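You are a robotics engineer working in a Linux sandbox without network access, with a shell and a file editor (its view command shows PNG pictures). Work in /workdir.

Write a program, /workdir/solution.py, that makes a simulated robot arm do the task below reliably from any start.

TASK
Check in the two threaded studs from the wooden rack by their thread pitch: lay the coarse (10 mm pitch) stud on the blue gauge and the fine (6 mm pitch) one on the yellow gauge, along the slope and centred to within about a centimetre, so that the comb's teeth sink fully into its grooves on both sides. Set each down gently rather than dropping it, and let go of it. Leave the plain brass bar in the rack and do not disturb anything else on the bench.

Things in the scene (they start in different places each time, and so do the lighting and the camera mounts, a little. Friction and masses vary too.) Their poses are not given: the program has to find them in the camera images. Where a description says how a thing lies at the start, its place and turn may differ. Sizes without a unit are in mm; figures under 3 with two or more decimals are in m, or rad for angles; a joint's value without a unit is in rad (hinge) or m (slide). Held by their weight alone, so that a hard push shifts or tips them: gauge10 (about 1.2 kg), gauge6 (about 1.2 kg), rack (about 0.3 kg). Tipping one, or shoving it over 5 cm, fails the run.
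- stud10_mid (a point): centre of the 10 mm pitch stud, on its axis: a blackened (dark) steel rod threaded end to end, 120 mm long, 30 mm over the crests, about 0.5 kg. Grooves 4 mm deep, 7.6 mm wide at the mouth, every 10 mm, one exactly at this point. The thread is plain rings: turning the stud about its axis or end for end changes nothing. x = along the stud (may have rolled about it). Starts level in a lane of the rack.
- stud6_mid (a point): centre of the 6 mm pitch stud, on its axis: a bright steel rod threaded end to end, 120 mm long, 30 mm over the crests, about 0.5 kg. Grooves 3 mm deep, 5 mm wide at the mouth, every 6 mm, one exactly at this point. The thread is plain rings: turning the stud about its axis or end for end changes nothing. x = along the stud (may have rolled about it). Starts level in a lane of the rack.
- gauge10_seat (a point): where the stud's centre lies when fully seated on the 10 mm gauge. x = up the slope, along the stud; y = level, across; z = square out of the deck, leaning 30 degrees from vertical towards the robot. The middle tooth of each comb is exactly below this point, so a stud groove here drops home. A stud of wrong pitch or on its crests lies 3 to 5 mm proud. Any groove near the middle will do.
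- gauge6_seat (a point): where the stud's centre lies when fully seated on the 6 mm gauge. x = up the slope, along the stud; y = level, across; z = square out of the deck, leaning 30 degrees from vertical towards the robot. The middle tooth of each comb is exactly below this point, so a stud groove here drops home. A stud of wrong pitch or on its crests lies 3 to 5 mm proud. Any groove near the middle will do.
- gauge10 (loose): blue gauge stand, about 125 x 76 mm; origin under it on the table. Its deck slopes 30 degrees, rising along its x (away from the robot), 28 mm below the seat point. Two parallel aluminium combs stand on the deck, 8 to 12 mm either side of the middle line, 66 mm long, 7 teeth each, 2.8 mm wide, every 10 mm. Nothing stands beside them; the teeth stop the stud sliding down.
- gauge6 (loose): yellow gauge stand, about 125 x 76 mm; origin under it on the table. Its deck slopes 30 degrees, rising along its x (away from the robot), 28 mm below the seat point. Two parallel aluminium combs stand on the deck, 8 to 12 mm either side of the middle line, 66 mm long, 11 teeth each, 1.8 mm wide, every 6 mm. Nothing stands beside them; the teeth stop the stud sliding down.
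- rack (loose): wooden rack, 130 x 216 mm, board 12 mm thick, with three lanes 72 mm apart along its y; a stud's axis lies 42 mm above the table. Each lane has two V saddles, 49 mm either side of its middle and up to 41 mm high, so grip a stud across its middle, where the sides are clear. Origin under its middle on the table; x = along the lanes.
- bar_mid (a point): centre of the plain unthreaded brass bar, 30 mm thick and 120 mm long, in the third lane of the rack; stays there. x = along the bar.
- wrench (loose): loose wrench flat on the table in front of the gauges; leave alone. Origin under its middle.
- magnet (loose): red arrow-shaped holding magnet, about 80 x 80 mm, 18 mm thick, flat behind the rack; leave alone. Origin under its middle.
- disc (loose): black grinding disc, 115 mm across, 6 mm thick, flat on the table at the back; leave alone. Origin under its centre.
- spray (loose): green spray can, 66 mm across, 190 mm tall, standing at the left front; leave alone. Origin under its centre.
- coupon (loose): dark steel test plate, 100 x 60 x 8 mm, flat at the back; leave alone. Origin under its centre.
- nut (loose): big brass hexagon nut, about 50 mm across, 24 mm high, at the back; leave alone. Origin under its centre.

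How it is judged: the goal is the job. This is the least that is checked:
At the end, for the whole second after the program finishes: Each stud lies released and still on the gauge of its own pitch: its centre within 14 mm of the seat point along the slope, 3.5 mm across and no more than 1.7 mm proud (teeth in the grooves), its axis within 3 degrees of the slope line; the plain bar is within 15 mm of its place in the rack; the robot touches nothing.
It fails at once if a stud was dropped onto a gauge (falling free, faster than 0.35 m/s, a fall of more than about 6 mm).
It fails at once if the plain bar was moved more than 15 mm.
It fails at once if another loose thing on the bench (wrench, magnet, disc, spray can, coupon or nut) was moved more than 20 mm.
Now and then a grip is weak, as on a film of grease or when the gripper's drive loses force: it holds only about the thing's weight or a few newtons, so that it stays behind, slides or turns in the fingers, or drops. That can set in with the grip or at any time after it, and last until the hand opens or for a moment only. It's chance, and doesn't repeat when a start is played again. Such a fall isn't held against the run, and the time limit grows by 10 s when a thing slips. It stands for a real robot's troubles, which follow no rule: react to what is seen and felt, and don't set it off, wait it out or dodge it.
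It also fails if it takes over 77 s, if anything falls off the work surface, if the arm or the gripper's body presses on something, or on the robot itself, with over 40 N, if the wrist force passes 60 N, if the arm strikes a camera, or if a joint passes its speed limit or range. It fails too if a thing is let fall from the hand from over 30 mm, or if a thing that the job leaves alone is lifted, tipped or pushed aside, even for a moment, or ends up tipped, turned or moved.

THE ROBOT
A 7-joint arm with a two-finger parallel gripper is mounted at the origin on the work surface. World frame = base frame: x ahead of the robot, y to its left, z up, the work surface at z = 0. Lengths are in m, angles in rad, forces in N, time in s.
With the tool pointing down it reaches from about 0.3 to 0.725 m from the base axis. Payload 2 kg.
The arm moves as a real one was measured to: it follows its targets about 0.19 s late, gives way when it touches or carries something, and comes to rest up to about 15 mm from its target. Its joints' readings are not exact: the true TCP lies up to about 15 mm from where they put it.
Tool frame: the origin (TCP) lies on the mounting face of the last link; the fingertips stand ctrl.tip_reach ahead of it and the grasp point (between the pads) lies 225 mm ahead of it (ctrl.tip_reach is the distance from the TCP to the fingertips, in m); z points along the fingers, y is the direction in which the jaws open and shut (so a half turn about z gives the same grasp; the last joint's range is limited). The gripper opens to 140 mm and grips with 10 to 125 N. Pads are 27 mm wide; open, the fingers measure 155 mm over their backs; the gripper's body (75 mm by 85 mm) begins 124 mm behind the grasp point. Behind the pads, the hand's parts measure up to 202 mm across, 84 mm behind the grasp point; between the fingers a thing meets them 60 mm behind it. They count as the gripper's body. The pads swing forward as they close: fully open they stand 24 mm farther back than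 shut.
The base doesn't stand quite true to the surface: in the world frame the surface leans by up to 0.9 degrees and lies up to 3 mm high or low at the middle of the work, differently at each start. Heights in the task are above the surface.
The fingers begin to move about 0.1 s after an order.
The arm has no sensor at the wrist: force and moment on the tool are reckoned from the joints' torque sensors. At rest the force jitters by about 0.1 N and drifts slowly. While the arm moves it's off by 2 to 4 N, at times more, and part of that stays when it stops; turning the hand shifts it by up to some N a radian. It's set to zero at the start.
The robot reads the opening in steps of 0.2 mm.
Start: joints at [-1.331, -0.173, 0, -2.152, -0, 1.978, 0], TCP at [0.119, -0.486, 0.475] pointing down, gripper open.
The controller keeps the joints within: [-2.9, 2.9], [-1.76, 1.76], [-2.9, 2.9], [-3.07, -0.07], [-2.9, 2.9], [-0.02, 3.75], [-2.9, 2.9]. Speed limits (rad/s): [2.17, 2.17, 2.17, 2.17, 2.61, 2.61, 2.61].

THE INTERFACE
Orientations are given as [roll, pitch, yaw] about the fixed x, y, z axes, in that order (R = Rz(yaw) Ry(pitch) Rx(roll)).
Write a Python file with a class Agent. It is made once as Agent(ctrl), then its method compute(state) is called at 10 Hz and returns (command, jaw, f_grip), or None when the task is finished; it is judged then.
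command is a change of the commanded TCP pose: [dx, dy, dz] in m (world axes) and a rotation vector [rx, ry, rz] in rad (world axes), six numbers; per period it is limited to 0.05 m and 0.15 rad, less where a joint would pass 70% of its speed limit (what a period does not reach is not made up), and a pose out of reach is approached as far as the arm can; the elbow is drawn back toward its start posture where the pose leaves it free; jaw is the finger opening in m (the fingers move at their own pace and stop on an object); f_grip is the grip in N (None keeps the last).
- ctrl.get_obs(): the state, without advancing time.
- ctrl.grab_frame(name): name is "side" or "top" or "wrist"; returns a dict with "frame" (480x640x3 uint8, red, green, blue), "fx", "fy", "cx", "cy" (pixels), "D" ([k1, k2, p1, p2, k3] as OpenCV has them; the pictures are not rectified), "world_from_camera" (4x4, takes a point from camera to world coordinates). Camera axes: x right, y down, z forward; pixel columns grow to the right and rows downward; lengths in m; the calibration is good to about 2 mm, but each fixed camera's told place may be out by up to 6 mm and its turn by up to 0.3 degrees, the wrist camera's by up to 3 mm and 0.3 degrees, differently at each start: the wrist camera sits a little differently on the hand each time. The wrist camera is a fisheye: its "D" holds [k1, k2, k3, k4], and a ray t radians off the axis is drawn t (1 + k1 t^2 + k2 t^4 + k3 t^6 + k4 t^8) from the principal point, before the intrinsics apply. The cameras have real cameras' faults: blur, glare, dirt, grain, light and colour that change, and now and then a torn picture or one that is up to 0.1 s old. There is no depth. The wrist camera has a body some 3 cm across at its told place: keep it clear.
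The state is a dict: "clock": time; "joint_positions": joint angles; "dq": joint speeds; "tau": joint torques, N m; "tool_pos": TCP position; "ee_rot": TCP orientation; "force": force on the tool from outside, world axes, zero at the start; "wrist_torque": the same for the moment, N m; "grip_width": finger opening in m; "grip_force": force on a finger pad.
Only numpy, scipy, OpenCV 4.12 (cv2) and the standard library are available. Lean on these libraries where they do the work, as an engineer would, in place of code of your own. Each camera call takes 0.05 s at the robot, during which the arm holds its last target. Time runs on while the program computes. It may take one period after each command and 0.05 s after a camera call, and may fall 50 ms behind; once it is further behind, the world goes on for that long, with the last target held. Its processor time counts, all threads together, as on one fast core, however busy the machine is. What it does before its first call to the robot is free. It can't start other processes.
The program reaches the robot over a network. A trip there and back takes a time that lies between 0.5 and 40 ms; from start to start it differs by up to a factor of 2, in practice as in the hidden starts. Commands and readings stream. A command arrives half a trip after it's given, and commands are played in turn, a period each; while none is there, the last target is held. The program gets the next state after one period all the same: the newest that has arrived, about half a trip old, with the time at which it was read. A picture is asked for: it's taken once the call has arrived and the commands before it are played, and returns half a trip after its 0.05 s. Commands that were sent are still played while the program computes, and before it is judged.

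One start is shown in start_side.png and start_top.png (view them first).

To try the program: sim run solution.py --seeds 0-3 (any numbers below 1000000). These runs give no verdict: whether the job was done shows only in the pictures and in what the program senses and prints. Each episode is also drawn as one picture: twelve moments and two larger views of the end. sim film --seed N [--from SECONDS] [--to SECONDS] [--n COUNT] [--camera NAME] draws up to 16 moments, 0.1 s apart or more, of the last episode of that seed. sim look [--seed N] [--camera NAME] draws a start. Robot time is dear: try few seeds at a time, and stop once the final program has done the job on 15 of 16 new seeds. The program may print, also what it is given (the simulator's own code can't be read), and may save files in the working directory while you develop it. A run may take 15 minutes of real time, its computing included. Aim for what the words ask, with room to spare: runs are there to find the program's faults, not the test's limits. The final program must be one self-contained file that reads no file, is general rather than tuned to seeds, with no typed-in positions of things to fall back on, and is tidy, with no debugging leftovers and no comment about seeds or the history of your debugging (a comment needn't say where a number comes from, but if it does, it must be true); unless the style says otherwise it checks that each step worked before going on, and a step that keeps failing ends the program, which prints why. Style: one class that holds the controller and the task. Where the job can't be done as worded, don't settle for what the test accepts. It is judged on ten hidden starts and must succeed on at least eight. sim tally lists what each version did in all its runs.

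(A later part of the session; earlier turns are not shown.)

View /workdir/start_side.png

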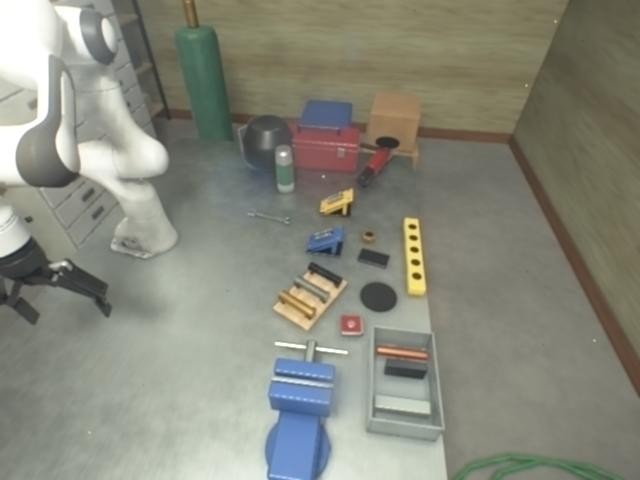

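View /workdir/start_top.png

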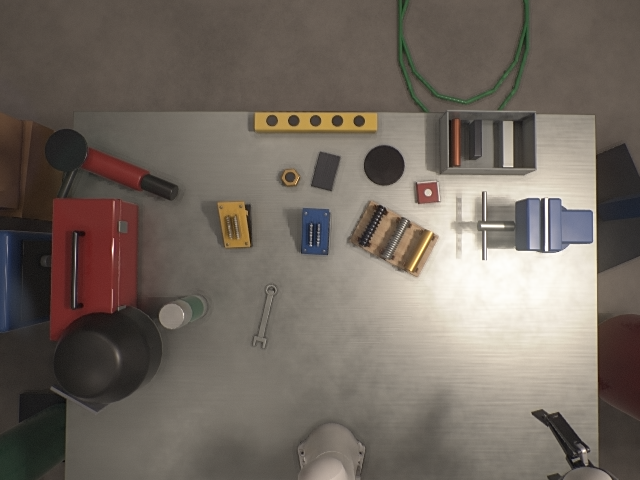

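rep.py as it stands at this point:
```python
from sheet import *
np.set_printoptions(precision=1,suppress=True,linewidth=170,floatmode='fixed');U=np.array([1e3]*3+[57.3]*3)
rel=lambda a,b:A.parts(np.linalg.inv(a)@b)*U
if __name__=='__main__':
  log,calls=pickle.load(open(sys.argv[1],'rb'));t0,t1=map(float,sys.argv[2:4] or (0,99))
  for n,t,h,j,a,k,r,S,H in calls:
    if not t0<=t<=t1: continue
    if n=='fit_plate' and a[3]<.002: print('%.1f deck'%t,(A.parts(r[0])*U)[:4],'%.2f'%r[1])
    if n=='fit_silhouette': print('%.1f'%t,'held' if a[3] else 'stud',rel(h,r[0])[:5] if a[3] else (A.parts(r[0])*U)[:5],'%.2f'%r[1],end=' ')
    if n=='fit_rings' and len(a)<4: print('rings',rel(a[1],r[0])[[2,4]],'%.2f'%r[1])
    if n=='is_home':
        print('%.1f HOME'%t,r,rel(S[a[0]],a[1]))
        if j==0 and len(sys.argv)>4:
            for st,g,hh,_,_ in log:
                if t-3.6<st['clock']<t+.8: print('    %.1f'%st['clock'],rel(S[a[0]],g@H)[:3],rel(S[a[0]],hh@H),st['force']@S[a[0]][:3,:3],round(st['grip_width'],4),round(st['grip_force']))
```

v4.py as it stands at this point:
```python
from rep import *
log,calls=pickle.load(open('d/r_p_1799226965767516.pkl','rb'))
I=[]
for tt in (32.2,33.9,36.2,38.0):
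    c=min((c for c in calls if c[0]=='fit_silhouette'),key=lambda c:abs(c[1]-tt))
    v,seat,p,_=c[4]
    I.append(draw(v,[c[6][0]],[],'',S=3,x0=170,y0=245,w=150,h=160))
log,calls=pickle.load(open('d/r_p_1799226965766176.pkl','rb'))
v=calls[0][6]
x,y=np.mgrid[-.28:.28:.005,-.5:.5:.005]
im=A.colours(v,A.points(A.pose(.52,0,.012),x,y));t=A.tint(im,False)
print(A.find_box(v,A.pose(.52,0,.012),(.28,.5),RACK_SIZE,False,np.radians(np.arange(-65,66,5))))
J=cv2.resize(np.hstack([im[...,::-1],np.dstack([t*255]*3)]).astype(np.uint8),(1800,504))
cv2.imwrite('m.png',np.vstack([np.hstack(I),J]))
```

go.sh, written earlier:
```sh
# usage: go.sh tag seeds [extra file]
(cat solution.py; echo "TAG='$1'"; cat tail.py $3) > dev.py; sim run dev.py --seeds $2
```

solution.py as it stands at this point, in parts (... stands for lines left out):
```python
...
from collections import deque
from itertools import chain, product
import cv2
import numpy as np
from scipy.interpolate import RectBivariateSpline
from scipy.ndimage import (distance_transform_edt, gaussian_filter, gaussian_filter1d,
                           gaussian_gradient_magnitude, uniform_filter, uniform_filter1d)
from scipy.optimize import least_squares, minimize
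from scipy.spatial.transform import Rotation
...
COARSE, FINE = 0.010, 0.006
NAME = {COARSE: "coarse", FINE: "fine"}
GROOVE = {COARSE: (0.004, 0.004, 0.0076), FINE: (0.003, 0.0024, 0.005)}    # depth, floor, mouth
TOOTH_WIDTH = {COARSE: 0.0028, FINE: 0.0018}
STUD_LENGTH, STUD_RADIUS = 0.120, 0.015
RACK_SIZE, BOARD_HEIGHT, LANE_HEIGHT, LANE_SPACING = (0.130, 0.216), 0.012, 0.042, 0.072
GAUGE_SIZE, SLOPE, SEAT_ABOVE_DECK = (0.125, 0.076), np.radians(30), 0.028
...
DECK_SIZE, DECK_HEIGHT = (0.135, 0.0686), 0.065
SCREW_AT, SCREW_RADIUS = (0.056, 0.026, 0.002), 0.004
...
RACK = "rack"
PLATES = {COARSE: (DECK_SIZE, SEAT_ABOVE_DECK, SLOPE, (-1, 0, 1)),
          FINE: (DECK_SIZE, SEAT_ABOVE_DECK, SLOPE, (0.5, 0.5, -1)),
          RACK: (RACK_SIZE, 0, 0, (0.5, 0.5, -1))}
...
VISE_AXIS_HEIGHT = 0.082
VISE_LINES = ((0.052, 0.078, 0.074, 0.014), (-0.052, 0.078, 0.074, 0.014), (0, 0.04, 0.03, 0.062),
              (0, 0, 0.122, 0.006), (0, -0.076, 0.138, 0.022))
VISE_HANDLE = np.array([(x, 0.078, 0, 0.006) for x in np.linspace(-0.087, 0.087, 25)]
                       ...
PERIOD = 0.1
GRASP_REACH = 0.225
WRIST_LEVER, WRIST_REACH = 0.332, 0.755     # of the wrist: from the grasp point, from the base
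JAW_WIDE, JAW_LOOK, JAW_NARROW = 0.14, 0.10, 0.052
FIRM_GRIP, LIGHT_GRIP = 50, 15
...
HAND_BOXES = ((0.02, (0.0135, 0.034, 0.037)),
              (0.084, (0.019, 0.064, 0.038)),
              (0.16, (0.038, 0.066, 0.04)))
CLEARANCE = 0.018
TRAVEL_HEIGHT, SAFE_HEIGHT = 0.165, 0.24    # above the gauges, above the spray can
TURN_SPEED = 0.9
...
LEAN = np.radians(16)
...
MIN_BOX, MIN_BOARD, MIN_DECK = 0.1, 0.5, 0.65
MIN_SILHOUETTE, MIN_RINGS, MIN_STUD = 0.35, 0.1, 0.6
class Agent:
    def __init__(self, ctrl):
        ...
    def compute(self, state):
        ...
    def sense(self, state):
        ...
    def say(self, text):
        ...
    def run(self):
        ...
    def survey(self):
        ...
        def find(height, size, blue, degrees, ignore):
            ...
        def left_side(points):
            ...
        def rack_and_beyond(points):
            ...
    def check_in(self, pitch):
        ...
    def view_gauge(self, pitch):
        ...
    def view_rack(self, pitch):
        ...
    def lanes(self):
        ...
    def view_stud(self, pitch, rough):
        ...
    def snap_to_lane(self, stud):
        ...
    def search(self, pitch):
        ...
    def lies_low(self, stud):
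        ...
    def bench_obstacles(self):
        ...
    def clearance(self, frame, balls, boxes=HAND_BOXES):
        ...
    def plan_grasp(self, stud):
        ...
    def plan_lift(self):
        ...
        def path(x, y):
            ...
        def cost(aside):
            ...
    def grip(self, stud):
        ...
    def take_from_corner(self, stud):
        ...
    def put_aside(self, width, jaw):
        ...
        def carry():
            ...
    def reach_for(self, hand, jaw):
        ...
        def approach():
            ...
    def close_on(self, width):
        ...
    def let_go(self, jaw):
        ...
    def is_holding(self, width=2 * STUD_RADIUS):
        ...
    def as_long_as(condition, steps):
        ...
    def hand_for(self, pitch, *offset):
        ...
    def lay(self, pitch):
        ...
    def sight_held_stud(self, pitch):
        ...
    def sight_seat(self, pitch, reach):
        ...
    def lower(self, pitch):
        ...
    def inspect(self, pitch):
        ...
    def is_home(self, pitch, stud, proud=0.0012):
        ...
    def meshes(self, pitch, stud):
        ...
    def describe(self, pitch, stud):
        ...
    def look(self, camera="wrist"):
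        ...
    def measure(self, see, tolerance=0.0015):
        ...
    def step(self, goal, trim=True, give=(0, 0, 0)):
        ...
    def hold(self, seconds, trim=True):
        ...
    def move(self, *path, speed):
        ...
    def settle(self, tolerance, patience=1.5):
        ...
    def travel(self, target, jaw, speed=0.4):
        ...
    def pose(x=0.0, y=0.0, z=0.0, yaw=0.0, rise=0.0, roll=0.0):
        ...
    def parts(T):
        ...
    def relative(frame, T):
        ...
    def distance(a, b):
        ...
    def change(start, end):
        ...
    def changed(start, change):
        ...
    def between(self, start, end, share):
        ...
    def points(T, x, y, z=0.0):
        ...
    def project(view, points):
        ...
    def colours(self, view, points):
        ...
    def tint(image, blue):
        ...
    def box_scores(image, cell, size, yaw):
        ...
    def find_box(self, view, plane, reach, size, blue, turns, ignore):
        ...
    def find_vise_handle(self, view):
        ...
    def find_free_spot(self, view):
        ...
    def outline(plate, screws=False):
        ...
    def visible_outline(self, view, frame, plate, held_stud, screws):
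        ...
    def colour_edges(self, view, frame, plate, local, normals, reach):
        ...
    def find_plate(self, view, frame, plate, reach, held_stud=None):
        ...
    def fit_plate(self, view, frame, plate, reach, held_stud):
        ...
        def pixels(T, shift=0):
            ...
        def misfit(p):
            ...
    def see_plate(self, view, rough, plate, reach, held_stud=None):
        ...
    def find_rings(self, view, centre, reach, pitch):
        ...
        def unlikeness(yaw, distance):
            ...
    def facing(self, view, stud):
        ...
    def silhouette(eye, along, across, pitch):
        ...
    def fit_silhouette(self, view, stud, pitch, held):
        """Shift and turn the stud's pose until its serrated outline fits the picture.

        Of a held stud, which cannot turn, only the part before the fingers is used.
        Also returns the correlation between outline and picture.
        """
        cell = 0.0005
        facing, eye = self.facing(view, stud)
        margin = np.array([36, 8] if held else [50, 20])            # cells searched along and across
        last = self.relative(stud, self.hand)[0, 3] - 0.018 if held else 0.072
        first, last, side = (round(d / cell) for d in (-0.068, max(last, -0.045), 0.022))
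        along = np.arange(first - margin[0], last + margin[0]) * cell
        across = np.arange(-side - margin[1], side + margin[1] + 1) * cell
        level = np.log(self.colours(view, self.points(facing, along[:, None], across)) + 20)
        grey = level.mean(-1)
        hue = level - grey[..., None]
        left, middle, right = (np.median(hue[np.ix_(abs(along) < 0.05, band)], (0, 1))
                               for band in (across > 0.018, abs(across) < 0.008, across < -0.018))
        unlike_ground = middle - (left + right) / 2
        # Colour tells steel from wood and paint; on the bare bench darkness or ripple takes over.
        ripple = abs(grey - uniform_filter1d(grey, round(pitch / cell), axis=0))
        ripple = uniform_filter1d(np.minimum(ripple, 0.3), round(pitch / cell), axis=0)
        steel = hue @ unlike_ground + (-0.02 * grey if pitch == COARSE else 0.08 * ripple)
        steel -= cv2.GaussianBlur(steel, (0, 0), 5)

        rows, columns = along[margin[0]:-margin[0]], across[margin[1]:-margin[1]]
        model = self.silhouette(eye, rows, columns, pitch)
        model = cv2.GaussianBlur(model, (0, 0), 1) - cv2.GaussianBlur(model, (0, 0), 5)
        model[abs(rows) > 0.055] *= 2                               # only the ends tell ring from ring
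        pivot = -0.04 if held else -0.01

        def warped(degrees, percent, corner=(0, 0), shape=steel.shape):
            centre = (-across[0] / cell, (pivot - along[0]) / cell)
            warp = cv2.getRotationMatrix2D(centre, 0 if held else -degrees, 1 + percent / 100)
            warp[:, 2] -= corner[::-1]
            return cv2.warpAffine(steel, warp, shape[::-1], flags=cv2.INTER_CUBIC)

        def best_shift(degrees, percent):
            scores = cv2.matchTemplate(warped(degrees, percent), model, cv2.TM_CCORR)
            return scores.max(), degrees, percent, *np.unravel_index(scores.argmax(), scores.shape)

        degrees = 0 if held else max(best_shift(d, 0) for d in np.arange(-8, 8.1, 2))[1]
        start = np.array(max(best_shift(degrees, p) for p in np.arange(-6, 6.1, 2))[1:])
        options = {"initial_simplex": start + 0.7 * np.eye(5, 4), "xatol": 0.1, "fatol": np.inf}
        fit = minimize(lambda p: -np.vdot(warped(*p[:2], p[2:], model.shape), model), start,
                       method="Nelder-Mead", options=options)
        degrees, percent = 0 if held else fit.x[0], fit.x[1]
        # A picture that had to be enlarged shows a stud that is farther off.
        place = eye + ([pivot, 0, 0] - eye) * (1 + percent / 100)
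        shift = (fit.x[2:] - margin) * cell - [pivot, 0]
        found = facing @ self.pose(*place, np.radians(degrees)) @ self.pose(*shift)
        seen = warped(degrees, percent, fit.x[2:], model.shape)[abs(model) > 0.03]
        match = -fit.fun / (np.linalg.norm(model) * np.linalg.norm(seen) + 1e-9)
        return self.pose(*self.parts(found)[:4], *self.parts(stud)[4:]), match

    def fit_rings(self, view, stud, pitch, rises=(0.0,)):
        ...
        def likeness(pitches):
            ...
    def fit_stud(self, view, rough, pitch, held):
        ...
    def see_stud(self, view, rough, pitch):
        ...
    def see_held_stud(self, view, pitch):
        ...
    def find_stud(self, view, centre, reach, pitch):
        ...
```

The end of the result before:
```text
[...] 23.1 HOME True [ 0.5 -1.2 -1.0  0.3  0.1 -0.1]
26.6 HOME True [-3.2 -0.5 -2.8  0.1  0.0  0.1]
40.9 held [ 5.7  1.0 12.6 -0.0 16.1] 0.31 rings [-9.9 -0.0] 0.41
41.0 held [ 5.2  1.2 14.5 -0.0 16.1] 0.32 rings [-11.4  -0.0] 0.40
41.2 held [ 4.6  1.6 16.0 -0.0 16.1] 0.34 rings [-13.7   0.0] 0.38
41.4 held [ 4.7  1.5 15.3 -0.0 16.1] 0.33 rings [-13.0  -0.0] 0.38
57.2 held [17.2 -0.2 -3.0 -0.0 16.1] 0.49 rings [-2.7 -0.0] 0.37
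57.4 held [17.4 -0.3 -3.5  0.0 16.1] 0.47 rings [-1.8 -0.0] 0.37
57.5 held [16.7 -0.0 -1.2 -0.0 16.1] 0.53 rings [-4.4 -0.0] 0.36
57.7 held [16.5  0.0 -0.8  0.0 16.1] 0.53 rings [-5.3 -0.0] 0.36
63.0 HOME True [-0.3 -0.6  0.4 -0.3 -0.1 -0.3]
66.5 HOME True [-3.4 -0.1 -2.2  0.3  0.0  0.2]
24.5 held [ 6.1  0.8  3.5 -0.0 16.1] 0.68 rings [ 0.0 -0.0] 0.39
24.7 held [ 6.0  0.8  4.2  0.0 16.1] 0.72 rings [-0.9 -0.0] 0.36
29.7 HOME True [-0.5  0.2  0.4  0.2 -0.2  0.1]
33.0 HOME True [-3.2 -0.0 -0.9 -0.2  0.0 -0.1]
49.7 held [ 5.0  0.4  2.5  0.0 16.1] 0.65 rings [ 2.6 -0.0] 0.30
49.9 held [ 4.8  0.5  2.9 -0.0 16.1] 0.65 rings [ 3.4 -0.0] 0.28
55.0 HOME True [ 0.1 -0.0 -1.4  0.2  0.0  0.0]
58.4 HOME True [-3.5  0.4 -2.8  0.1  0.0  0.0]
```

```bash
cd /workdir && cat > v4.py <<'EOF'
from rep import *
log,calls=pickle.load(open('d/r_q_1799227521626496.pkl','rb'))
I=[]
for tt in (17.2,40.9,57.2):
    c=min((c for c in calls if c[0]=='fit_silhouette'),key=lambda c:abs(c[1]-tt))
    v,s,p,_=c[4];A.hand=c[2]
    for dx in (-.012,-.006,0,.006,.012,.018):
        r=A.fit_silhouette(v,s@A.pose(dx),p,True);print(tt,rel(c[2],s@A.pose(dx))[:3],rel(c[2],r[0])[:3],'%.2f'%r[1])
    I.append(draw(v,[c[6][0]],[],'',S=5,x0=240,y0=205,w=110,h=150))
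save(I,3)
EOF
python3 v4.py
```

View /workdir/m.png

```text
17.2 [-12.6   0.0  -3.6] [-4.2 -0.2  3.6] 0.47
17.2 [-6.8  0.0 -1.9] [ 7.3 -1.0 -1.2] 0.50
17.2 [-1.0  0.0 -0.2] [16.4 -0.9  3.4] 0.68
17.2 [4.7 0.0 1.5] [16.1 -0.7  4.6] 0.70
17.2 [10.5  0.0  3.1] [16.0 -0.7  5.0] 0.74
17.2 [16.2  0.0  4.8] [15.4 -0.3  8.5] 0.74
40.9 [-11.5   0.0  -3.8] [-8.3  2.1 19.9] 0.35
40.9 [-5.8  0.0 -2.2] [ 6.0  0.9 10.7] 0.31
40.9 [ 0.0  0.0 -0.5] [ 5.7  1.0 12.6] 0.31
40.9 [5.8 0.0 1.2] [18.1  0.7 13.0] 0.46
40.9 [11.5  0.0  2.8] [17.7  0.8 14.5] 0.48
40.9 [17.3  0.0  4.5] [17.3  1.0 16.5] 0.50
57.2 [-10.3   0.0 -11.0] [-7.7  0.2 -1.4] 0.31
57.2 [-4.6  0.0 -9.4] [10.4  0.3 -1.2] 0.36
57.2 [ 1.2  0.0 -7.7] [17.2 -0.2 -3.0] 0.49
57.2 [ 7.0  0.0 -6.0] [17.1 -0.2 -2.7] 0.51
57.2 [12.7  0.0 -4.4] [16.5  0.1 -0.3] 0.54
57.2 [18.5  0.0 -2.7] [16.3  0.2  0.6] 0.56
```

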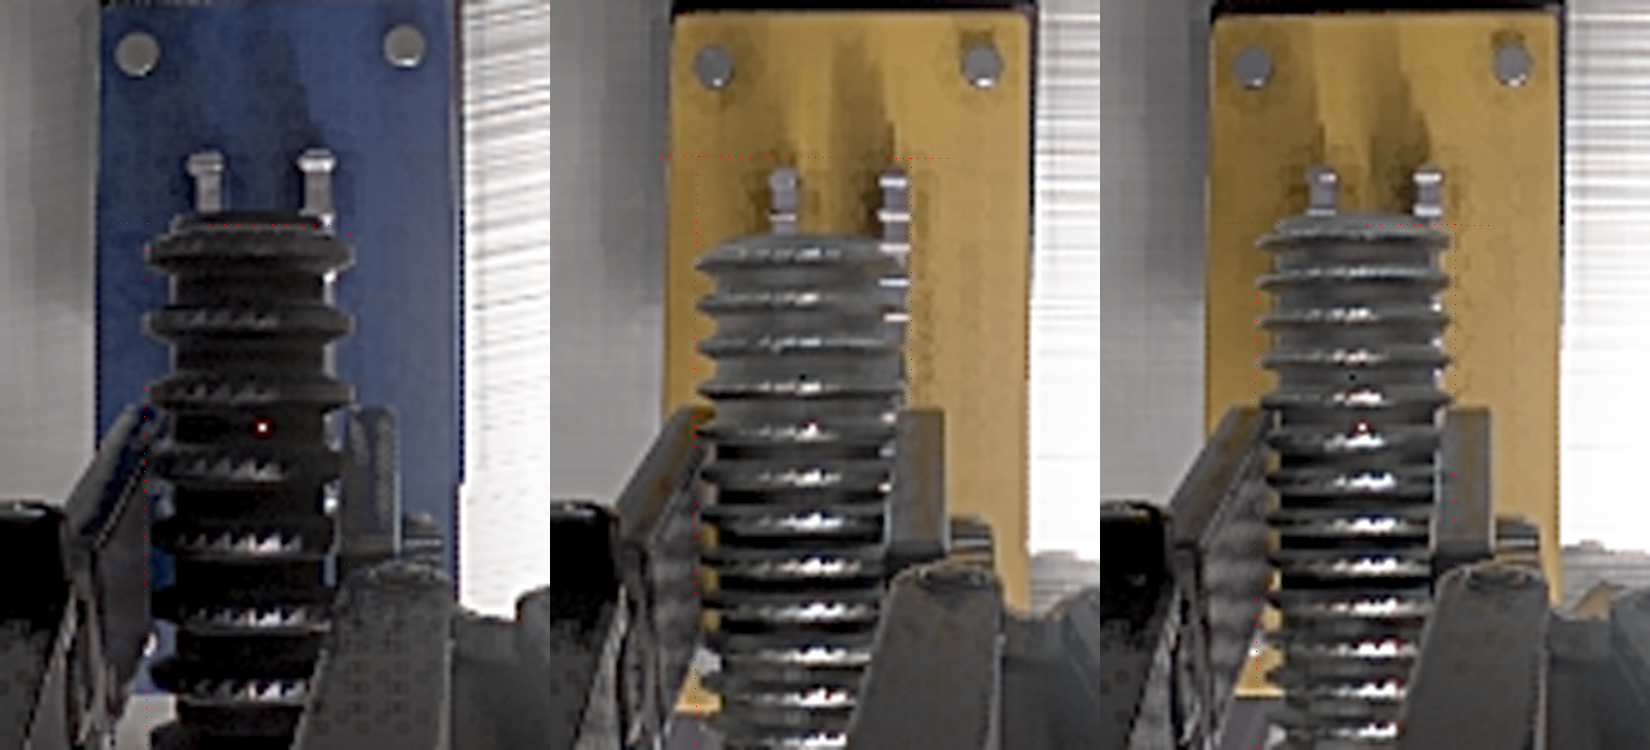

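```bash
cd /workdir && sed -i 's/np.array(\[36, 8\] if held else \[50, 20\])            #/np.array([50, 8 if held else 20])                  #/' solution.py; grep -n "cells searched" solution.py; cat > v3.py <<'EOF'
from rep import *
import glob
for f in sorted(glob.glob('d/r_[opq]*.pkl')):
    log,calls=pickle.load(open(f,'rb'))
    for n,t,h,j,a,k,r,S,H in calls:
        if n=='fit_silhouette' and a[3]:
            A.hand=h;q=A.fit_silhouette(*a,**k)
            print(f[-8:-4],'%.1f'%t,a[2],'%.2f -> %.2f'%(r[1],q[1]),rel(r[0],q[0])[:3],rel(h,q[0])[:3])
EOF
python3 v3.py
```

```text
840:        margin = np.array([50, 8 if held else 20])                  # cells searched along and across
8646 19.0 0.006 0.88 -> 0.88 [0.0 0.0 0.0] [-2.5  1.6 -4.0]
8646 19.2 0.006 0.87 -> 0.87 [ 0.0 -0.0  0.1] [-2.6  1.6 -4.0]
8646 41.9 0.01 0.81 -> 0.81 [ 0.1 -0.0  0.2] [-2.9  1.8 -2.1]
8646 42.0 0.01 0.83 -> 0.83 [ 0.0 -0.0  0.1] [-2.9  2.0 -2.0]
0157 18.1 0.006 0.83 -> 0.83 [ 0.0 -0.0  0.0] [-1.9  1.6 -0.1]
0157 18.2 0.006 0.77 -> 0.77 [ 0.0  0.0 -0.0] [-1.9  1.6 -0.5]
0157 44.0 0.01 0.82 -> 0.82 [-0.0  0.0  0.0] [-3.0  1.3  2.8]
0157 44.1 0.01 0.87 -> 0.87 [-0.0 -0.0 -0.0] [-3.0  1.4  3.0]
6669 28.7 0.01 0.73 -> 0.73 [-0.1 -0.0 -0.3] [-5.2 -0.7 -0.3]
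6669 28.9 0.01 0.70 -> 0.70 [-0.0  0.0  0.0] [-5.2 -0.6  0.2]
6669 52.1 0.006 0.53 -> 0.53 [-0.0 -0.0 -0.0] [-3.0 -0.7 -0.3]
6669 52.2 0.006 0.56 -> 0.56 [0.0 0.0 0.0] [-3.0 -0.8 -0.7]
2492 16.1 0.01 0.73 -> 0.73 [-0.0 -0.1  0.0] [-2.7 -1.8 -5.5]
2492 16.3 0.01 0.69 -> 0.70 [-0.0  0.0  0.0] [-2.8 -1.8 -5.5]
2492 39.7 0.006 0.58 -> 0.58 [ 0.0 -0.0  0.0] [-2.2 -1.8 -0.8]
2492 39.9 0.006 0.57 -> 0.57 [0.0 0.0 0.0] [-2.1 -1.8 -1.4]
7516 18.6 0.006 0.65 -> 0.65 [-0.0 -0.0 -0.0] [4.0 1.3 3.8]
7516 18.7 0.006 0.62 -> 0.62 [-0.0 -0.0 -0.0] [3.9 1.3 3.8]
7516 46.8 0.01 0.65 -> 0.64 [-0.2 -0.1 -0.9] [ 1.1  0.4 -2.4]
7516 47.0 0.01 0.66 -> 0.64 [0.0 0.0 0.2] [ 1.2  0.4 -2.7]
6496 17.2 0.01 0.68 -> 0.69 [-0.0  0.0 -0.6] [16.6 -0.9  2.8]
6496 17.4 0.01 0.67 -> 0.68 [-0.0  0.0 -0.0] [16.4 -0.8  3.4]
6496 17.5 0.01 0.73 -> 0.73 [ 0.0 -0.0 -0.0] [15.6 -0.4  6.8]
6496 17.7 0.01 0.72 -> 0.72 [-0.0  0.0 -0.3] [15.6 -0.4  6.7]
6496 40.9 0.006 0.31 -> 0.46 [11.6 -0.7 -7.7] [18.9  0.3  8.5]
6496 41.0 0.006 0.32 -> 0.45 [11.7 -0.7 -8.1] [18.6  0.5 10.0]
6496 41.2 0.006 0.34 -> 0.46 [ 11.7  -1.2 -10.7] [18.8  0.4  8.9]
6496 41.4 0.006 0.33 -> 0.45 [ 11.8  -1.2 -10.1] [18.8  0.3  8.8]
6496 57.2 0.006 0.49 -> 0.49 [-0.0  0.0  0.0] [17.2 -0.2 -3.0]
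6496 57.4 0.006 0.47 -> 0.47 [-0.0 -0.0 -0.1] [17.4 -0.3 -3.6]
6496 57.5 0.006 0.53 -> 0.53 [-0.0  0.0  0.0] [16.7 -0.0 -1.2]
6496 57.7 0.006 0.53 -> 0.53 [-0.0 -0.0 -0.4] [16.6 -0.0 -1.2]
8256 24.5 0.006 0.68 -> 0.67 [0.0 0.1 0.2] [6.1 0.8 3.7]
8256 24.7 0.006 0.72 -> 0.71 [-0.0 -0.0 -0.1] [6.0 0.8 4.0]
8256 49.7 0.01 0.65 -> 0.62 [-0.1  0.0 -0.8] [5.1 0.4 1.7]
8256 49.9 0.01 0.65 -> 0.62 [-0.0  0.0 -0.2] [4.9 0.5 2.7]
```

```bash
cd /workdir && sed -i 's/else 20\])                  # cells/else 20])                  # cells/' solution.py; sim run solution.py --seeds 130-133; sim tally | tail -1
```

```text
seed 130: ran (50.0 s, 0.45 s of it while the program computed)
  peaks (forces smoothed over 0.04 s; joint_speed as a share of its limit): {'wrist_N': 7.22, 'joint_speed': 0.37}
  printed:
     26.7 s: the coarse stud lies -3.4 mm along, 0.3 mm across, -1.6 mm above and -0.2 degrees off the seat
     48.7 s: the fine stud lies -2.7 mm along, 0.1 mm across, -1.0 mm above and -0.0 degrees off the seat
     48.7 s: both studs are checked in
seed 131: ran (49.92 s, 0.47 s of it while the program computed)
  peaks (forces smoothed over 0.04 s; joint_speed as a share of its limit): {'wrist_N': 7.5, 'joint_speed': 0.36}
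  printed:
     25.6 s: the fine stud lies -4.0 mm along, 1.1 mm across, -0.4 mm above and -0.3 degrees off the seat
     48.6 s: the coarse stud lies -3.4 mm along, 1.1 mm across, -2.6 mm above and 0.3 degrees off the seat
     48.6 s: both studs are checked in
seed 132: ran (50.84 s, 0.53 s of it while the program computed)
  peaks (forces smoothed over 0.04 s; joint_speed as a share of its limit): {'wrist_N': 7.22, 'joint_speed': 0.39}
  printed:
     26.7 s: the coarse stud lies -3.8 mm along, 0.3 mm across, -3.7 mm above and 0.4 degrees off the seat
     49.5 s: the fine stud lies -3.2 mm along, 0.6 mm across, -1.9 mm above and 0.1 degrees off the seat
     49.5 s: both studs are checked in
seed 133: ran (48.27 s, 0.64 s of it while the program computed)
  peaks (forces smoothed over 0.04 s; joint_speed as a share of its limit): {'wrist_N': 7.37, 'joint_speed': 0.46}
  printed:
     24.3 s: the fine stud lies -3.4 mm along, 0.4 mm across, -1.7 mm above and 0.1 degrees off the seat
     47.0 s: the coarse stud lies -3.3 mm along, 0.6 mm across, -1.9 mm above and 0.0 degrees off the seat
     47.0 s: both studs are checked in
seed 130 drawn, picture: /workdir/pics/film_64_130.png
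seed 131 drawn, picture: /workdir/pics/film_64_131.png
seed 132 drawn, picture: /workdir/pics/film_64_132.png
seed 133 drawn, picture: /workdir/pics/film_64_133.png
4 run
version 28, solution.py as it stands: 4 runs, on seeds 130-133; peak wrist force 8 N, highest fall 0 mm, largest shift of a thing to be left alone 3 mm
```

```bash
cd /workdir && sim tally | tail -1; sim run solution.py --seeds 134-137; sim tally | tail -1
```

```text
version 28, solution.py as it stands: 4 runs, on seeds 130-133; peak wrist force 8 N, highest fall 0 mm, largest shift of a thing to be left alone 3 mm
seed 134: ran (50.99 s, 0.45 s of it while the program computed)
  peaks (forces smoothed over 0.04 s; joint_speed as a share of its limit): {'wrist_N': 7.07, 'joint_speed': 0.4}
  printed:
     26.6 s: the coarse stud lies -3.6 mm along, -0.1 mm across, -2.6 mm above and 0.1 degrees off the seat
     49.7 s: the fine stud lies -3.7 mm along, 0.4 mm across, -1.3 mm above and 0.1 degrees off the seat
     49.7 s: both studs are checked in
seed 135: ran (50.7 s, 0.53 s of it while the program computed)
  peaks (forces smoothed over 0.04 s; joint_speed as a share of its limit): {'wrist_N': 7.69, 'joint_speed': 0.46}
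  printed:
     26.5 s: the fine stud lies -3.3 mm along, 0.5 mm across, -2.8 mm above and 0.1 degrees off the seat
     49.4 s: the coarse stud lies -2.8 mm along, 1.2 mm across, -2.8 mm above and 0.1 degrees off the seat
     49.4 s: both studs are checked in
seed 136: stopped at 77.00 s: out of time (77.0 s, 0.83 s of it while the program computed)
  peaks (forces smoothed over 0.04 s; joint_speed as a share of its limit): {'wrist_N': 12.77, 'joint_speed': 0.43}
  printed:
     23.1 s: the fine stud has not sunk in: 2.1 mm along, -0.5 mm across, -5.1 mm above and -0.0 degrees off the seat
     30.8 s: the fine stud has not sunk in: 2.1 mm along, -0.4 mm across, -4.7 mm above and -0.1 degrees off the seat
     38.5 s: the fine stud has not sunk in: 2.0 mm along, -0.5 mm across, -5.5 mm above and -0.0 degrees off the seat
     40.4 s: the fine stud needs a new grip
     57.9 s: the fine stud needs a new grip
seed 137: ran (52.85 s, 0.46 s of it while the program computed)
  peaks (forces smoothed over 0.04 s; joint_speed as a share of its limit): {'wrist_N': 6.98, 'joint_speed': 0.59}
  printed:
     26.8 s: the fine stud lies -3.3 mm along, 0.4 mm across, -2.4 mm above and -0.0 degrees off the seat
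     51.5 s: the coarse stud lies -3.4 mm along, 0.5 mm across, -3.3 mm above and 0.1 degrees off the seat
     51.5 s: both studs are checked in
seed 134 drawn, picture: /workdir/pics/film_68_134.png
seed 135 drawn, picture: /workdir/pics/film_68_135.png
seed 136 drawn, picture: /workdir/pics/film_68_136.png
seed 137 drawn, picture: /workdir/pics/film_68_137.png
4 run
version 28, solution.py as it stands: 8 runs, on seeds 130-137; peak wrist force 13 N, highest fall 5 mm, largest shift of a thing to be left alone 3 mm
```

```bash
cd /workdir && bash go.sh r 136; python3 rep.py d/r_r*.pkl 14 77 | grep -v deck; python3 rep.py d/r_r*.pkl 16 24 v;  cat > v4.py <<'EOF'
from rep import *
import glob
log,calls=pickle.load(open(glob.glob('d/r_r*.pkl')[0],'rb'))
I=[];last=-9
for c in calls:
    if c[0]=='fit_silhouette' and c[4][3] and c[1]>last+3:
        last=c[1];I.append(draw(c[4][0],[c[6][0]],[],'%.1f'%c[1],S=4,x0=235,y0=205,w=120,h=150))
    if c[0]=='fit_plate': lp=c
c=[c for c in calls if c[0]=='fit_plate' and c[1]<23.5][-1]
I.append(draw(c[4][0],[c[2]@c[8]],[c[6][0]],'%.1f'%c[1],S=4,x0=235,y0=205,w=120,h=150))
save(I,4)
EOF
python3 v4.py
```

View /workdir/m.png

```text
seed 136: ran (68.87 s, 1.13 s of it while the program computed)
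  peaks (forces smoothed over 0.04 s; joint_speed as a share of its limit): {'wrist_N': 8.24, 'joint_speed': 0.63}
  printed:
     18.2 s: the fine stud needs a new grip
     44.5 s: the fine stud lies -10.9 mm along, -0.1 mm across, -2.6 mm above and 0.2 degrees off the seat
     67.6 s: the coarse stud lies -3.3 mm along, -0.1 mm across, -3.4 mm above and 0.2 degrees off the seat
     67.6 s: both studs are checked in
    d/r_r_1799233363269946.pkl
seed 136 drawn, picture: /workdir/pics/film_69_136.png
1 run
17.1 held [ 1.8 -2.8 -6.3  0.0 16.0] 0.36 rings [ 4.5 -0.0] 0.49
17.2 held [ 1.7 -2.4 -5.7 -0.0 16.0] 0.34 rings [ 3.6 -0.0] 0.47
17.4 held [ 1.4 -2.4 -4.2 -0.0 16.0] 0.35 rings [ 1.8 -0.0] 0.47
17.6 held [ 1.7 -2.5 -5.7  0.0 16.0] 0.32 rings [ 3.6 -0.0] 0.47
17.7 held [ 1.9 -2.7 -8.0  0.0 16.0] 0.34 rings [ 6.3 -0.0] 0.48
17.9 held [ 1.7 -2.6 -7.1 -0.0 16.0] 0.33 rings [ 5.4 -0.0] 0.47
18.0 held [ 1.5 -2.4 -5.0 -0.0 16.0] 0.33 rings [ 2.7 -0.0] 0.47
rings [-8.3 -0.0] 0.52
rings [41.3 -0.0] -0.41
25.6 stud [415.2  -9.0  18.5  -2.5  -0.0] 0.28 rings [-1.4 -0.0] 0.50
27.0 stud [393.8  -7.0  28.8  -4.2  -0.0] 0.21 rings [-13.3  -0.0] 0.34
27.2 stud [411.8 -10.1  21.8  -2.3  -0.0] 0.19 rings [-6.2 -0.0] 0.52
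27.5 stud [411.7  -8.6  22.2  -4.1  -0.0] 0.22 rings [-6.2 -0.0] 0.50
35.0 held [ -1.5  -2.9 -17.7  -0.0  16.0] 0.36 rings [ 6.5 -0.0] 0.54
35.1 held [ -1.8  -2.8 -16.6  -0.0  16.0] 0.36 rings [ 4.6 -0.0] 0.55
41.0 HOME True [ 1.7 -0.4 -4.7  0.1  0.0  0.0]
43.9 stud [684.9 216.8  87.8  -2.6  30.0] 0.32 rings [-4.9 -0.0] 0.67
44.2 stud [676.1 216.7  77.3  -2.2  30.0] 0.35 rings [ 0.0 -0.0] 0.49
44.3 stud [676.0 216.8  77.6  -2.2  30.0] 0.34 rings [ 0.0 -0.0] 0.49
44.5 HOME True [-10.9  -0.1  -2.6   0.2   0.0   0.1]
rings [ 0.0 -0.0] 0.42
rings [-38.1  -0.0] -0.00
49.4 stud [661.4 -62.4  40.4   4.6  -0.0] 0.39 rings [ 1.3 -0.0] 0.68
51.1 stud [662.3 -61.1  45.0   4.0  -0.0] 0.44 rings [-1.2 -0.0] 0.69
51.3 stud [662.6 -61.5  43.7   3.7  -0.0] 0.50 rings [ 1.2 -0.0] 0.67
58.0 held [-2.4 -2.5 -2.4 -0.0 16.1] 0.70 rings [ 1.7 -0.0] 0.51
58.2 held [-2.5 -2.6 -3.0  0.0 16.1] 0.69 rings [ 1.7 -0.0] 0.51
64.1 HOME True [-1.1 -1.0 -7.2  0.6 -0.1  0.1]
67.2 stud [609.5 109.7  80.8  -4.6  30.0] 0.61 rings [-1.3 -0.0] 0.82
67.3 stud [609.6 109.6  80.7  -4.5  30.0] 0.61 rings [-1.3 -0.0] 0.82
67.6 HOME True [-3.3 -0.1 -3.4  0.2  0.0  0.1]
17.1 held [ 1.8 -2.8 -6.3  0.0 16.0] 0.36 rings [ 4.5 -0.0] 0.49
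17.2 held [ 1.7 -2.4 -5.7 -0.0 16.0] 0.34 rings [ 3.6 -0.0] 0.47
17.4 held [ 1.4 -2.4 -4.2 -0.0 16.0] 0.35 rings [ 1.8 -0.0] 0.47
17.6 held [ 1.7 -2.5 -5.7  0.0 16.0] 0.32 rings [ 3.6 -0.0] 0.47
17.7 held [ 1.9 -2.7 -8.0  0.0 16.0] 0.34 rings [ 6.3 -0.0] 0.48
17.9 held [ 1.7 -2.6 -7.1 -0.0 16.0] 0.33 rings [ 5.4 -0.0] 0.47
18.0 held [ 1.5 -2.4 -5.0 -0.0 16.0] 0.33 rings [ 2.7 -0.0] 0.47
Traceback (most recent call last):
  File "/workdir/v4.py", line 10, in <module>
    I.append(draw(c[4][0],[c[2]@c[8]],[c[6][0]],'%.1f'%c[1],S=4,x0=235,y0=205,w=120,h=150))
                           ~~~~^~~~~
ValueError: matmul: Input operand 1 does not have enough dimensions (has 0, gufunc core with signature (n?,k),(k,m?)->(n?,m?) requires 1)
```

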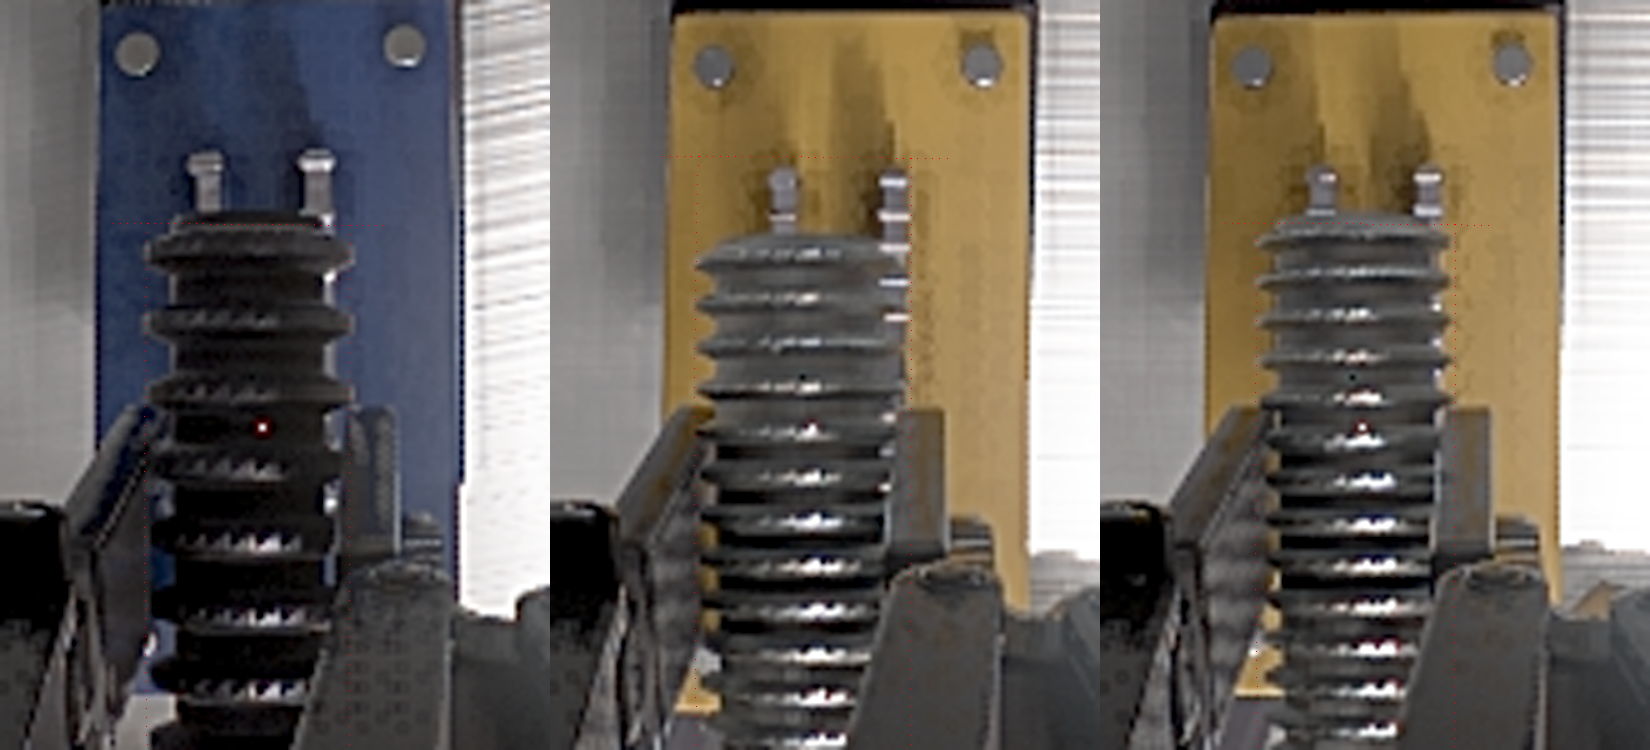

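Call bash:
```json
{"restart": true}
```

```bash
cd /workdir; sim tally | tail -1; grep -n -i -E "seed|debug|pickle|open\(|imwrite|print\(" solution.py; timeout 390 sim run solution.py --seeds 138-141; timeout 20 sim tally | tail -1; python3 - <<'EOF'
import cv2,glob,numpy as np
I=[]
for s in range(130,142):
    f=sorted(glob.glob(f'pics/film_*_{s}.png'))
    im=np.zeros((300,480,3),np.uint8)
    if f:
        p=cv2.imread(f[0])[675:]
        im=np.hstack([cv2.resize(p[185:305,265:325],(150,300)),cv2.resize(p[110:370,710:1060],(330,300))])
    cv2.putText(im,str(s),(3,18),0,.6,(0,255,255),2);I.append(im)
cv2.imwrite('ends.png',np.vstack([np.hstack(I[k:k+4]) for k in (0,4,8)]))
EOF
```

View /workdir/ends.png

```text
version 29, dev.py: 1 runs, on seeds 136; peak wrist force 8 N, highest fall 3 mm, largest shift of a thing to be left alone 2 mm
97:        print(f"{self.state['clock']:5.1f} s: {text}")
seed 138: ran (52.45 s, 0.5 s of it while the program computed)
  peaks (forces smoothed over 0.04 s; joint_speed as a share of its limit): {'wrist_N': 7.72, 'joint_speed': 0.48}
  printed:
     27.0 s: the fine stud lies -3.4 mm along, 0.2 mm across, -1.9 mm above and -0.6 degrees off the seat
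     51.1 s: the coarse stud lies -3.2 mm along, 1.1 mm across, -3.1 mm above and 0.2 degrees off the seat
     51.1 s: both studs are checked in
seed 139: ran (52.09 s, 0.48 s of it while the program computed)
  peaks (forces smoothed over 0.04 s; joint_speed as a share of its limit): {'wrist_N': 7.83, 'joint_speed': 0.48}
  printed:
     28.2 s: the fine stud lies -3.6 mm along, -0.4 mm across, 0.8 mm above and -0.1 degrees off the seat
     50.8 s: the coarse stud lies -3.3 mm along, -0.0 mm across, -3.1 mm above and -0.0 degrees off the seat
     50.8 s: both studs are checked in
seed 140: ran (48.73 s, 0.56 s of it while the program computed)
  peaks (forces smoothed over 0.04 s; joint_speed as a share of its limit): {'wrist_N': 7.39, 'joint_speed': 0.54}
  printed:
     26.1 s: the fine stud lies -3.2 mm along, 0.2 mm across, -1.4 mm above and -0.0 degrees off the seat
     47.4 s: the coarse stud lies -4.2 mm along, 0.2 mm across, -3.2 mm above and 0.1 degrees off the seat
     47.4 s: both studs are checked in
seed 141: ran (53.45 s, 0.44 s of it while the program computed)
  peaks (forces smoothed over 0.04 s; joint_speed as a share of its limit): {'wrist_N': 7.21, 'joint_speed': 0.55}
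  printed:
     27.1 s: the coarse stud lies -3.7 mm along, -1.0 mm across, -2.5 mm above and 0.2 degrees off the seat
     52.1 s: the fine stud lies -3.8 mm along, 0.2 mm across, -1.8 mm above and 0.1 degrees off the seat
     52.1 s: both studs are checked in
seed 138 drawn, picture: /workdir/pics/film_73_138.png
seed 139 drawn, picture: /workdir/pics/film_73_139.png
seed 140 drawn, picture: /workdir/pics/film_73_140.png
seed 141 drawn, picture: /workdir/pics/film_73_141.png
4 run
version 29, dev.py: 1 runs, on seeds 136; peak wrist force 8 N, highest fall 3 mm, largest shift of a thing to be left alone 2 mm
```

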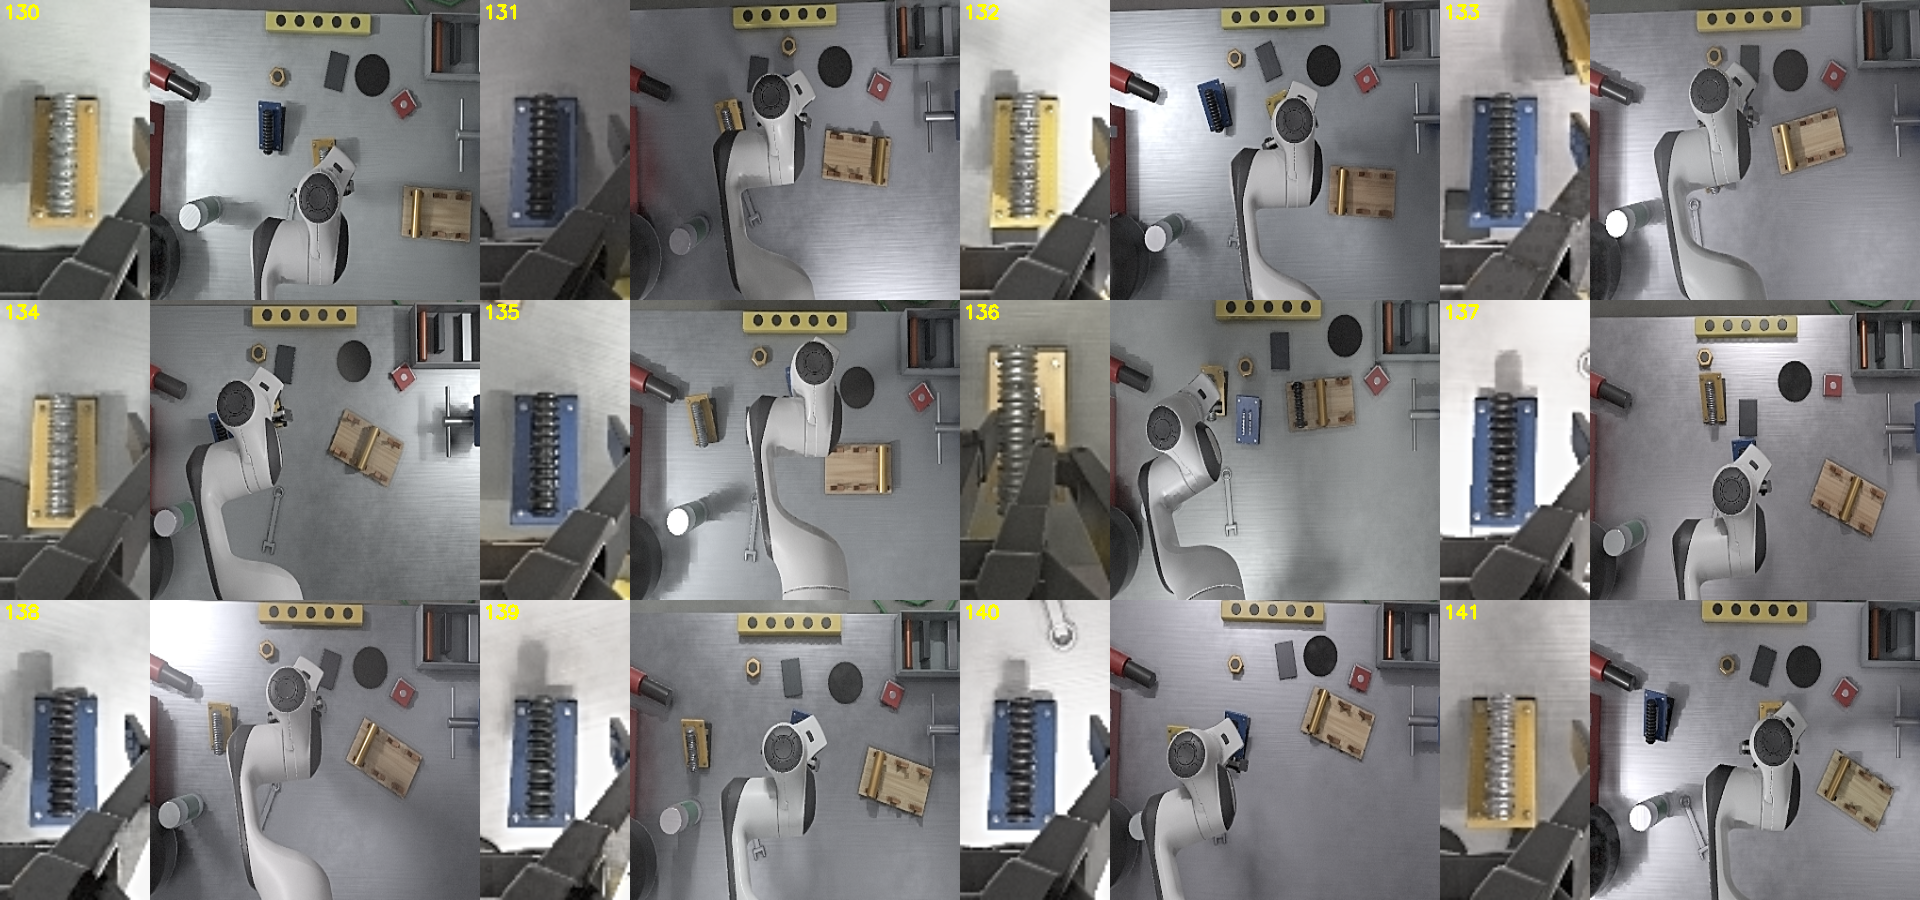

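```bash
cd /workdir && timeout 330 sim run solution.py --seeds 142-145; timeout 20 sim tally | tail -2; python3 - <<'EOF'
import cv2,glob,numpy as np
I=[]
for s in range(142,146):
    f=sorted(glob.glob(f'pics/film_*_{s}.png'))
    im=np.zeros((300,480,3),np.uint8)
    if f:
        p=cv2.imread(f[0])[675:]
        im=np.hstack([cv2.resize(p[185:305,265:325],(150,300)),cv2.resize(p[110:370,710:1060],(330,300))])
    cv2.putText(im,str(s),(3,18),0,.6,(0,255,255),2);I.append(im)
cv2.imwrite('ends2.png',np.hstack(I))
EOF
```

View /workdir/ends2.png

```text
seed 142: ran (58.45 s, 0.8 s of it while the program computed)
  peaks (forces smoothed over 0.04 s; joint_speed as a share of its limit): {'wrist_N': 7.96, 'joint_speed': 0.34}
  printed:
     13.4 s: the coarse stud slipped out of the fingers
     34.9 s: the coarse stud lies -3.5 mm along, 0.3 mm across, -2.1 mm above and 0.1 degrees off the seat
     57.1 s: the fine stud lies -3.4 mm along, 0.0 mm across, -1.7 mm above and 0.0 degrees off the seat
     57.1 s: both studs are checked in
seed 143: ran (48.14 s, 0.51 s of it while the program computed)
  peaks (forces smoothed over 0.04 s; joint_speed as a share of its limit): {'wrist_N': 7.07, 'joint_speed': 0.59}
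  printed:
     25.7 s: the fine stud lies -3.6 mm along, -0.1 mm across, -1.2 mm above and 0.5 degrees off the seat
     46.8 s: the coarse stud lies -4.0 mm along, 0.5 mm across, -2.7 mm above and -0.1 degrees off the seat
     46.8 s: both studs are checked in
seed 144: ran (54.23 s, 0.67 s of it while the program computed)
  peaks (forces smoothed over 0.04 s; joint_speed as a share of its limit): {'wrist_N': 7.29, 'joint_speed': 0.61}
  printed:
     27.0 s: the coarse stud lies -3.3 mm along, -0.0 mm across, -1.3 mm above and 0.0 degrees off the seat
     52.9 s: the fine stud lies -3.6 mm along, 0.1 mm across, -2.0 mm above and 0.1 degrees off the seat
     52.9 s: both studs are checked in
seed 145: ran (53.84 s, 0.81 s of it while the program computed)
  peaks (forces smoothed over 0.04 s; joint_speed as a share of its limit): {'wrist_N': 7.79, 'joint_speed': 0.71}
  printed:
     26.8 s: the fine stud lies -4.5 mm along, 0.2 mm across, 0.2 mm above and 0.4 degrees off the seat
     52.5 s: the coarse stud lies -3.6 mm along, 0.1 mm across, -3.2 mm above and -0.1 degrees off the seat
     52.5 s: both studs are checked in
seed 142 drawn, picture: /workdir/pics/film_77_142.png
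seed 143 drawn, picture: /workdir/pics/film_77_143.png
seed 144 drawn, picture: /workdir/pics/film_77_144.png
seed 145 drawn, picture: /workdir/pics/film_77_145.png
4 run
version 28, solution.py as it stands: 16 runs, on seeds 130-145; peak wrist force 13 N, highest fall 5 mm, largest shift of a thing to be left alone 6 mm
version 29, dev.py: 1 runs, on seeds 136; peak wrist force 8 N, highest fall 3 mm, largest shift of a thing to be left alone 2 mm
```

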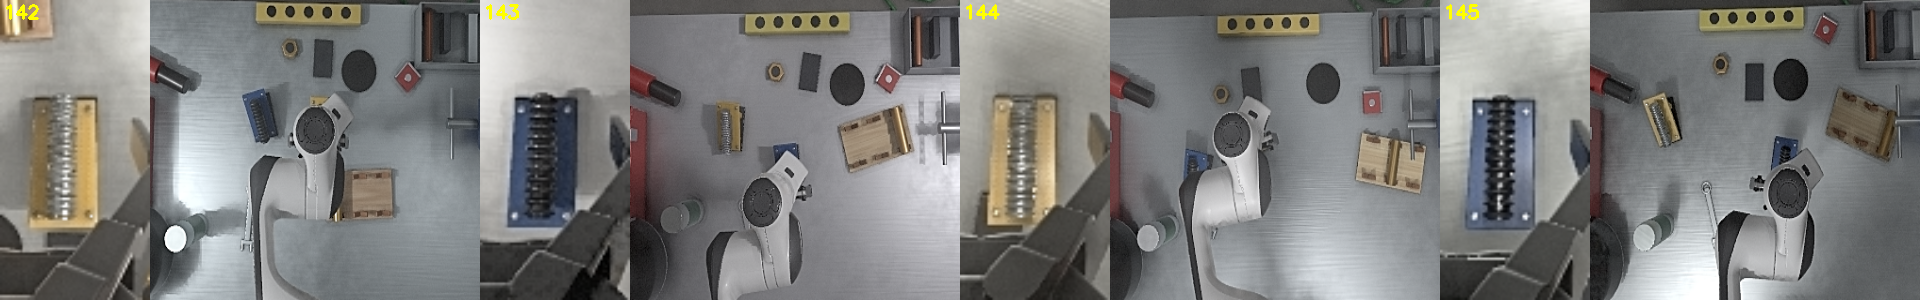

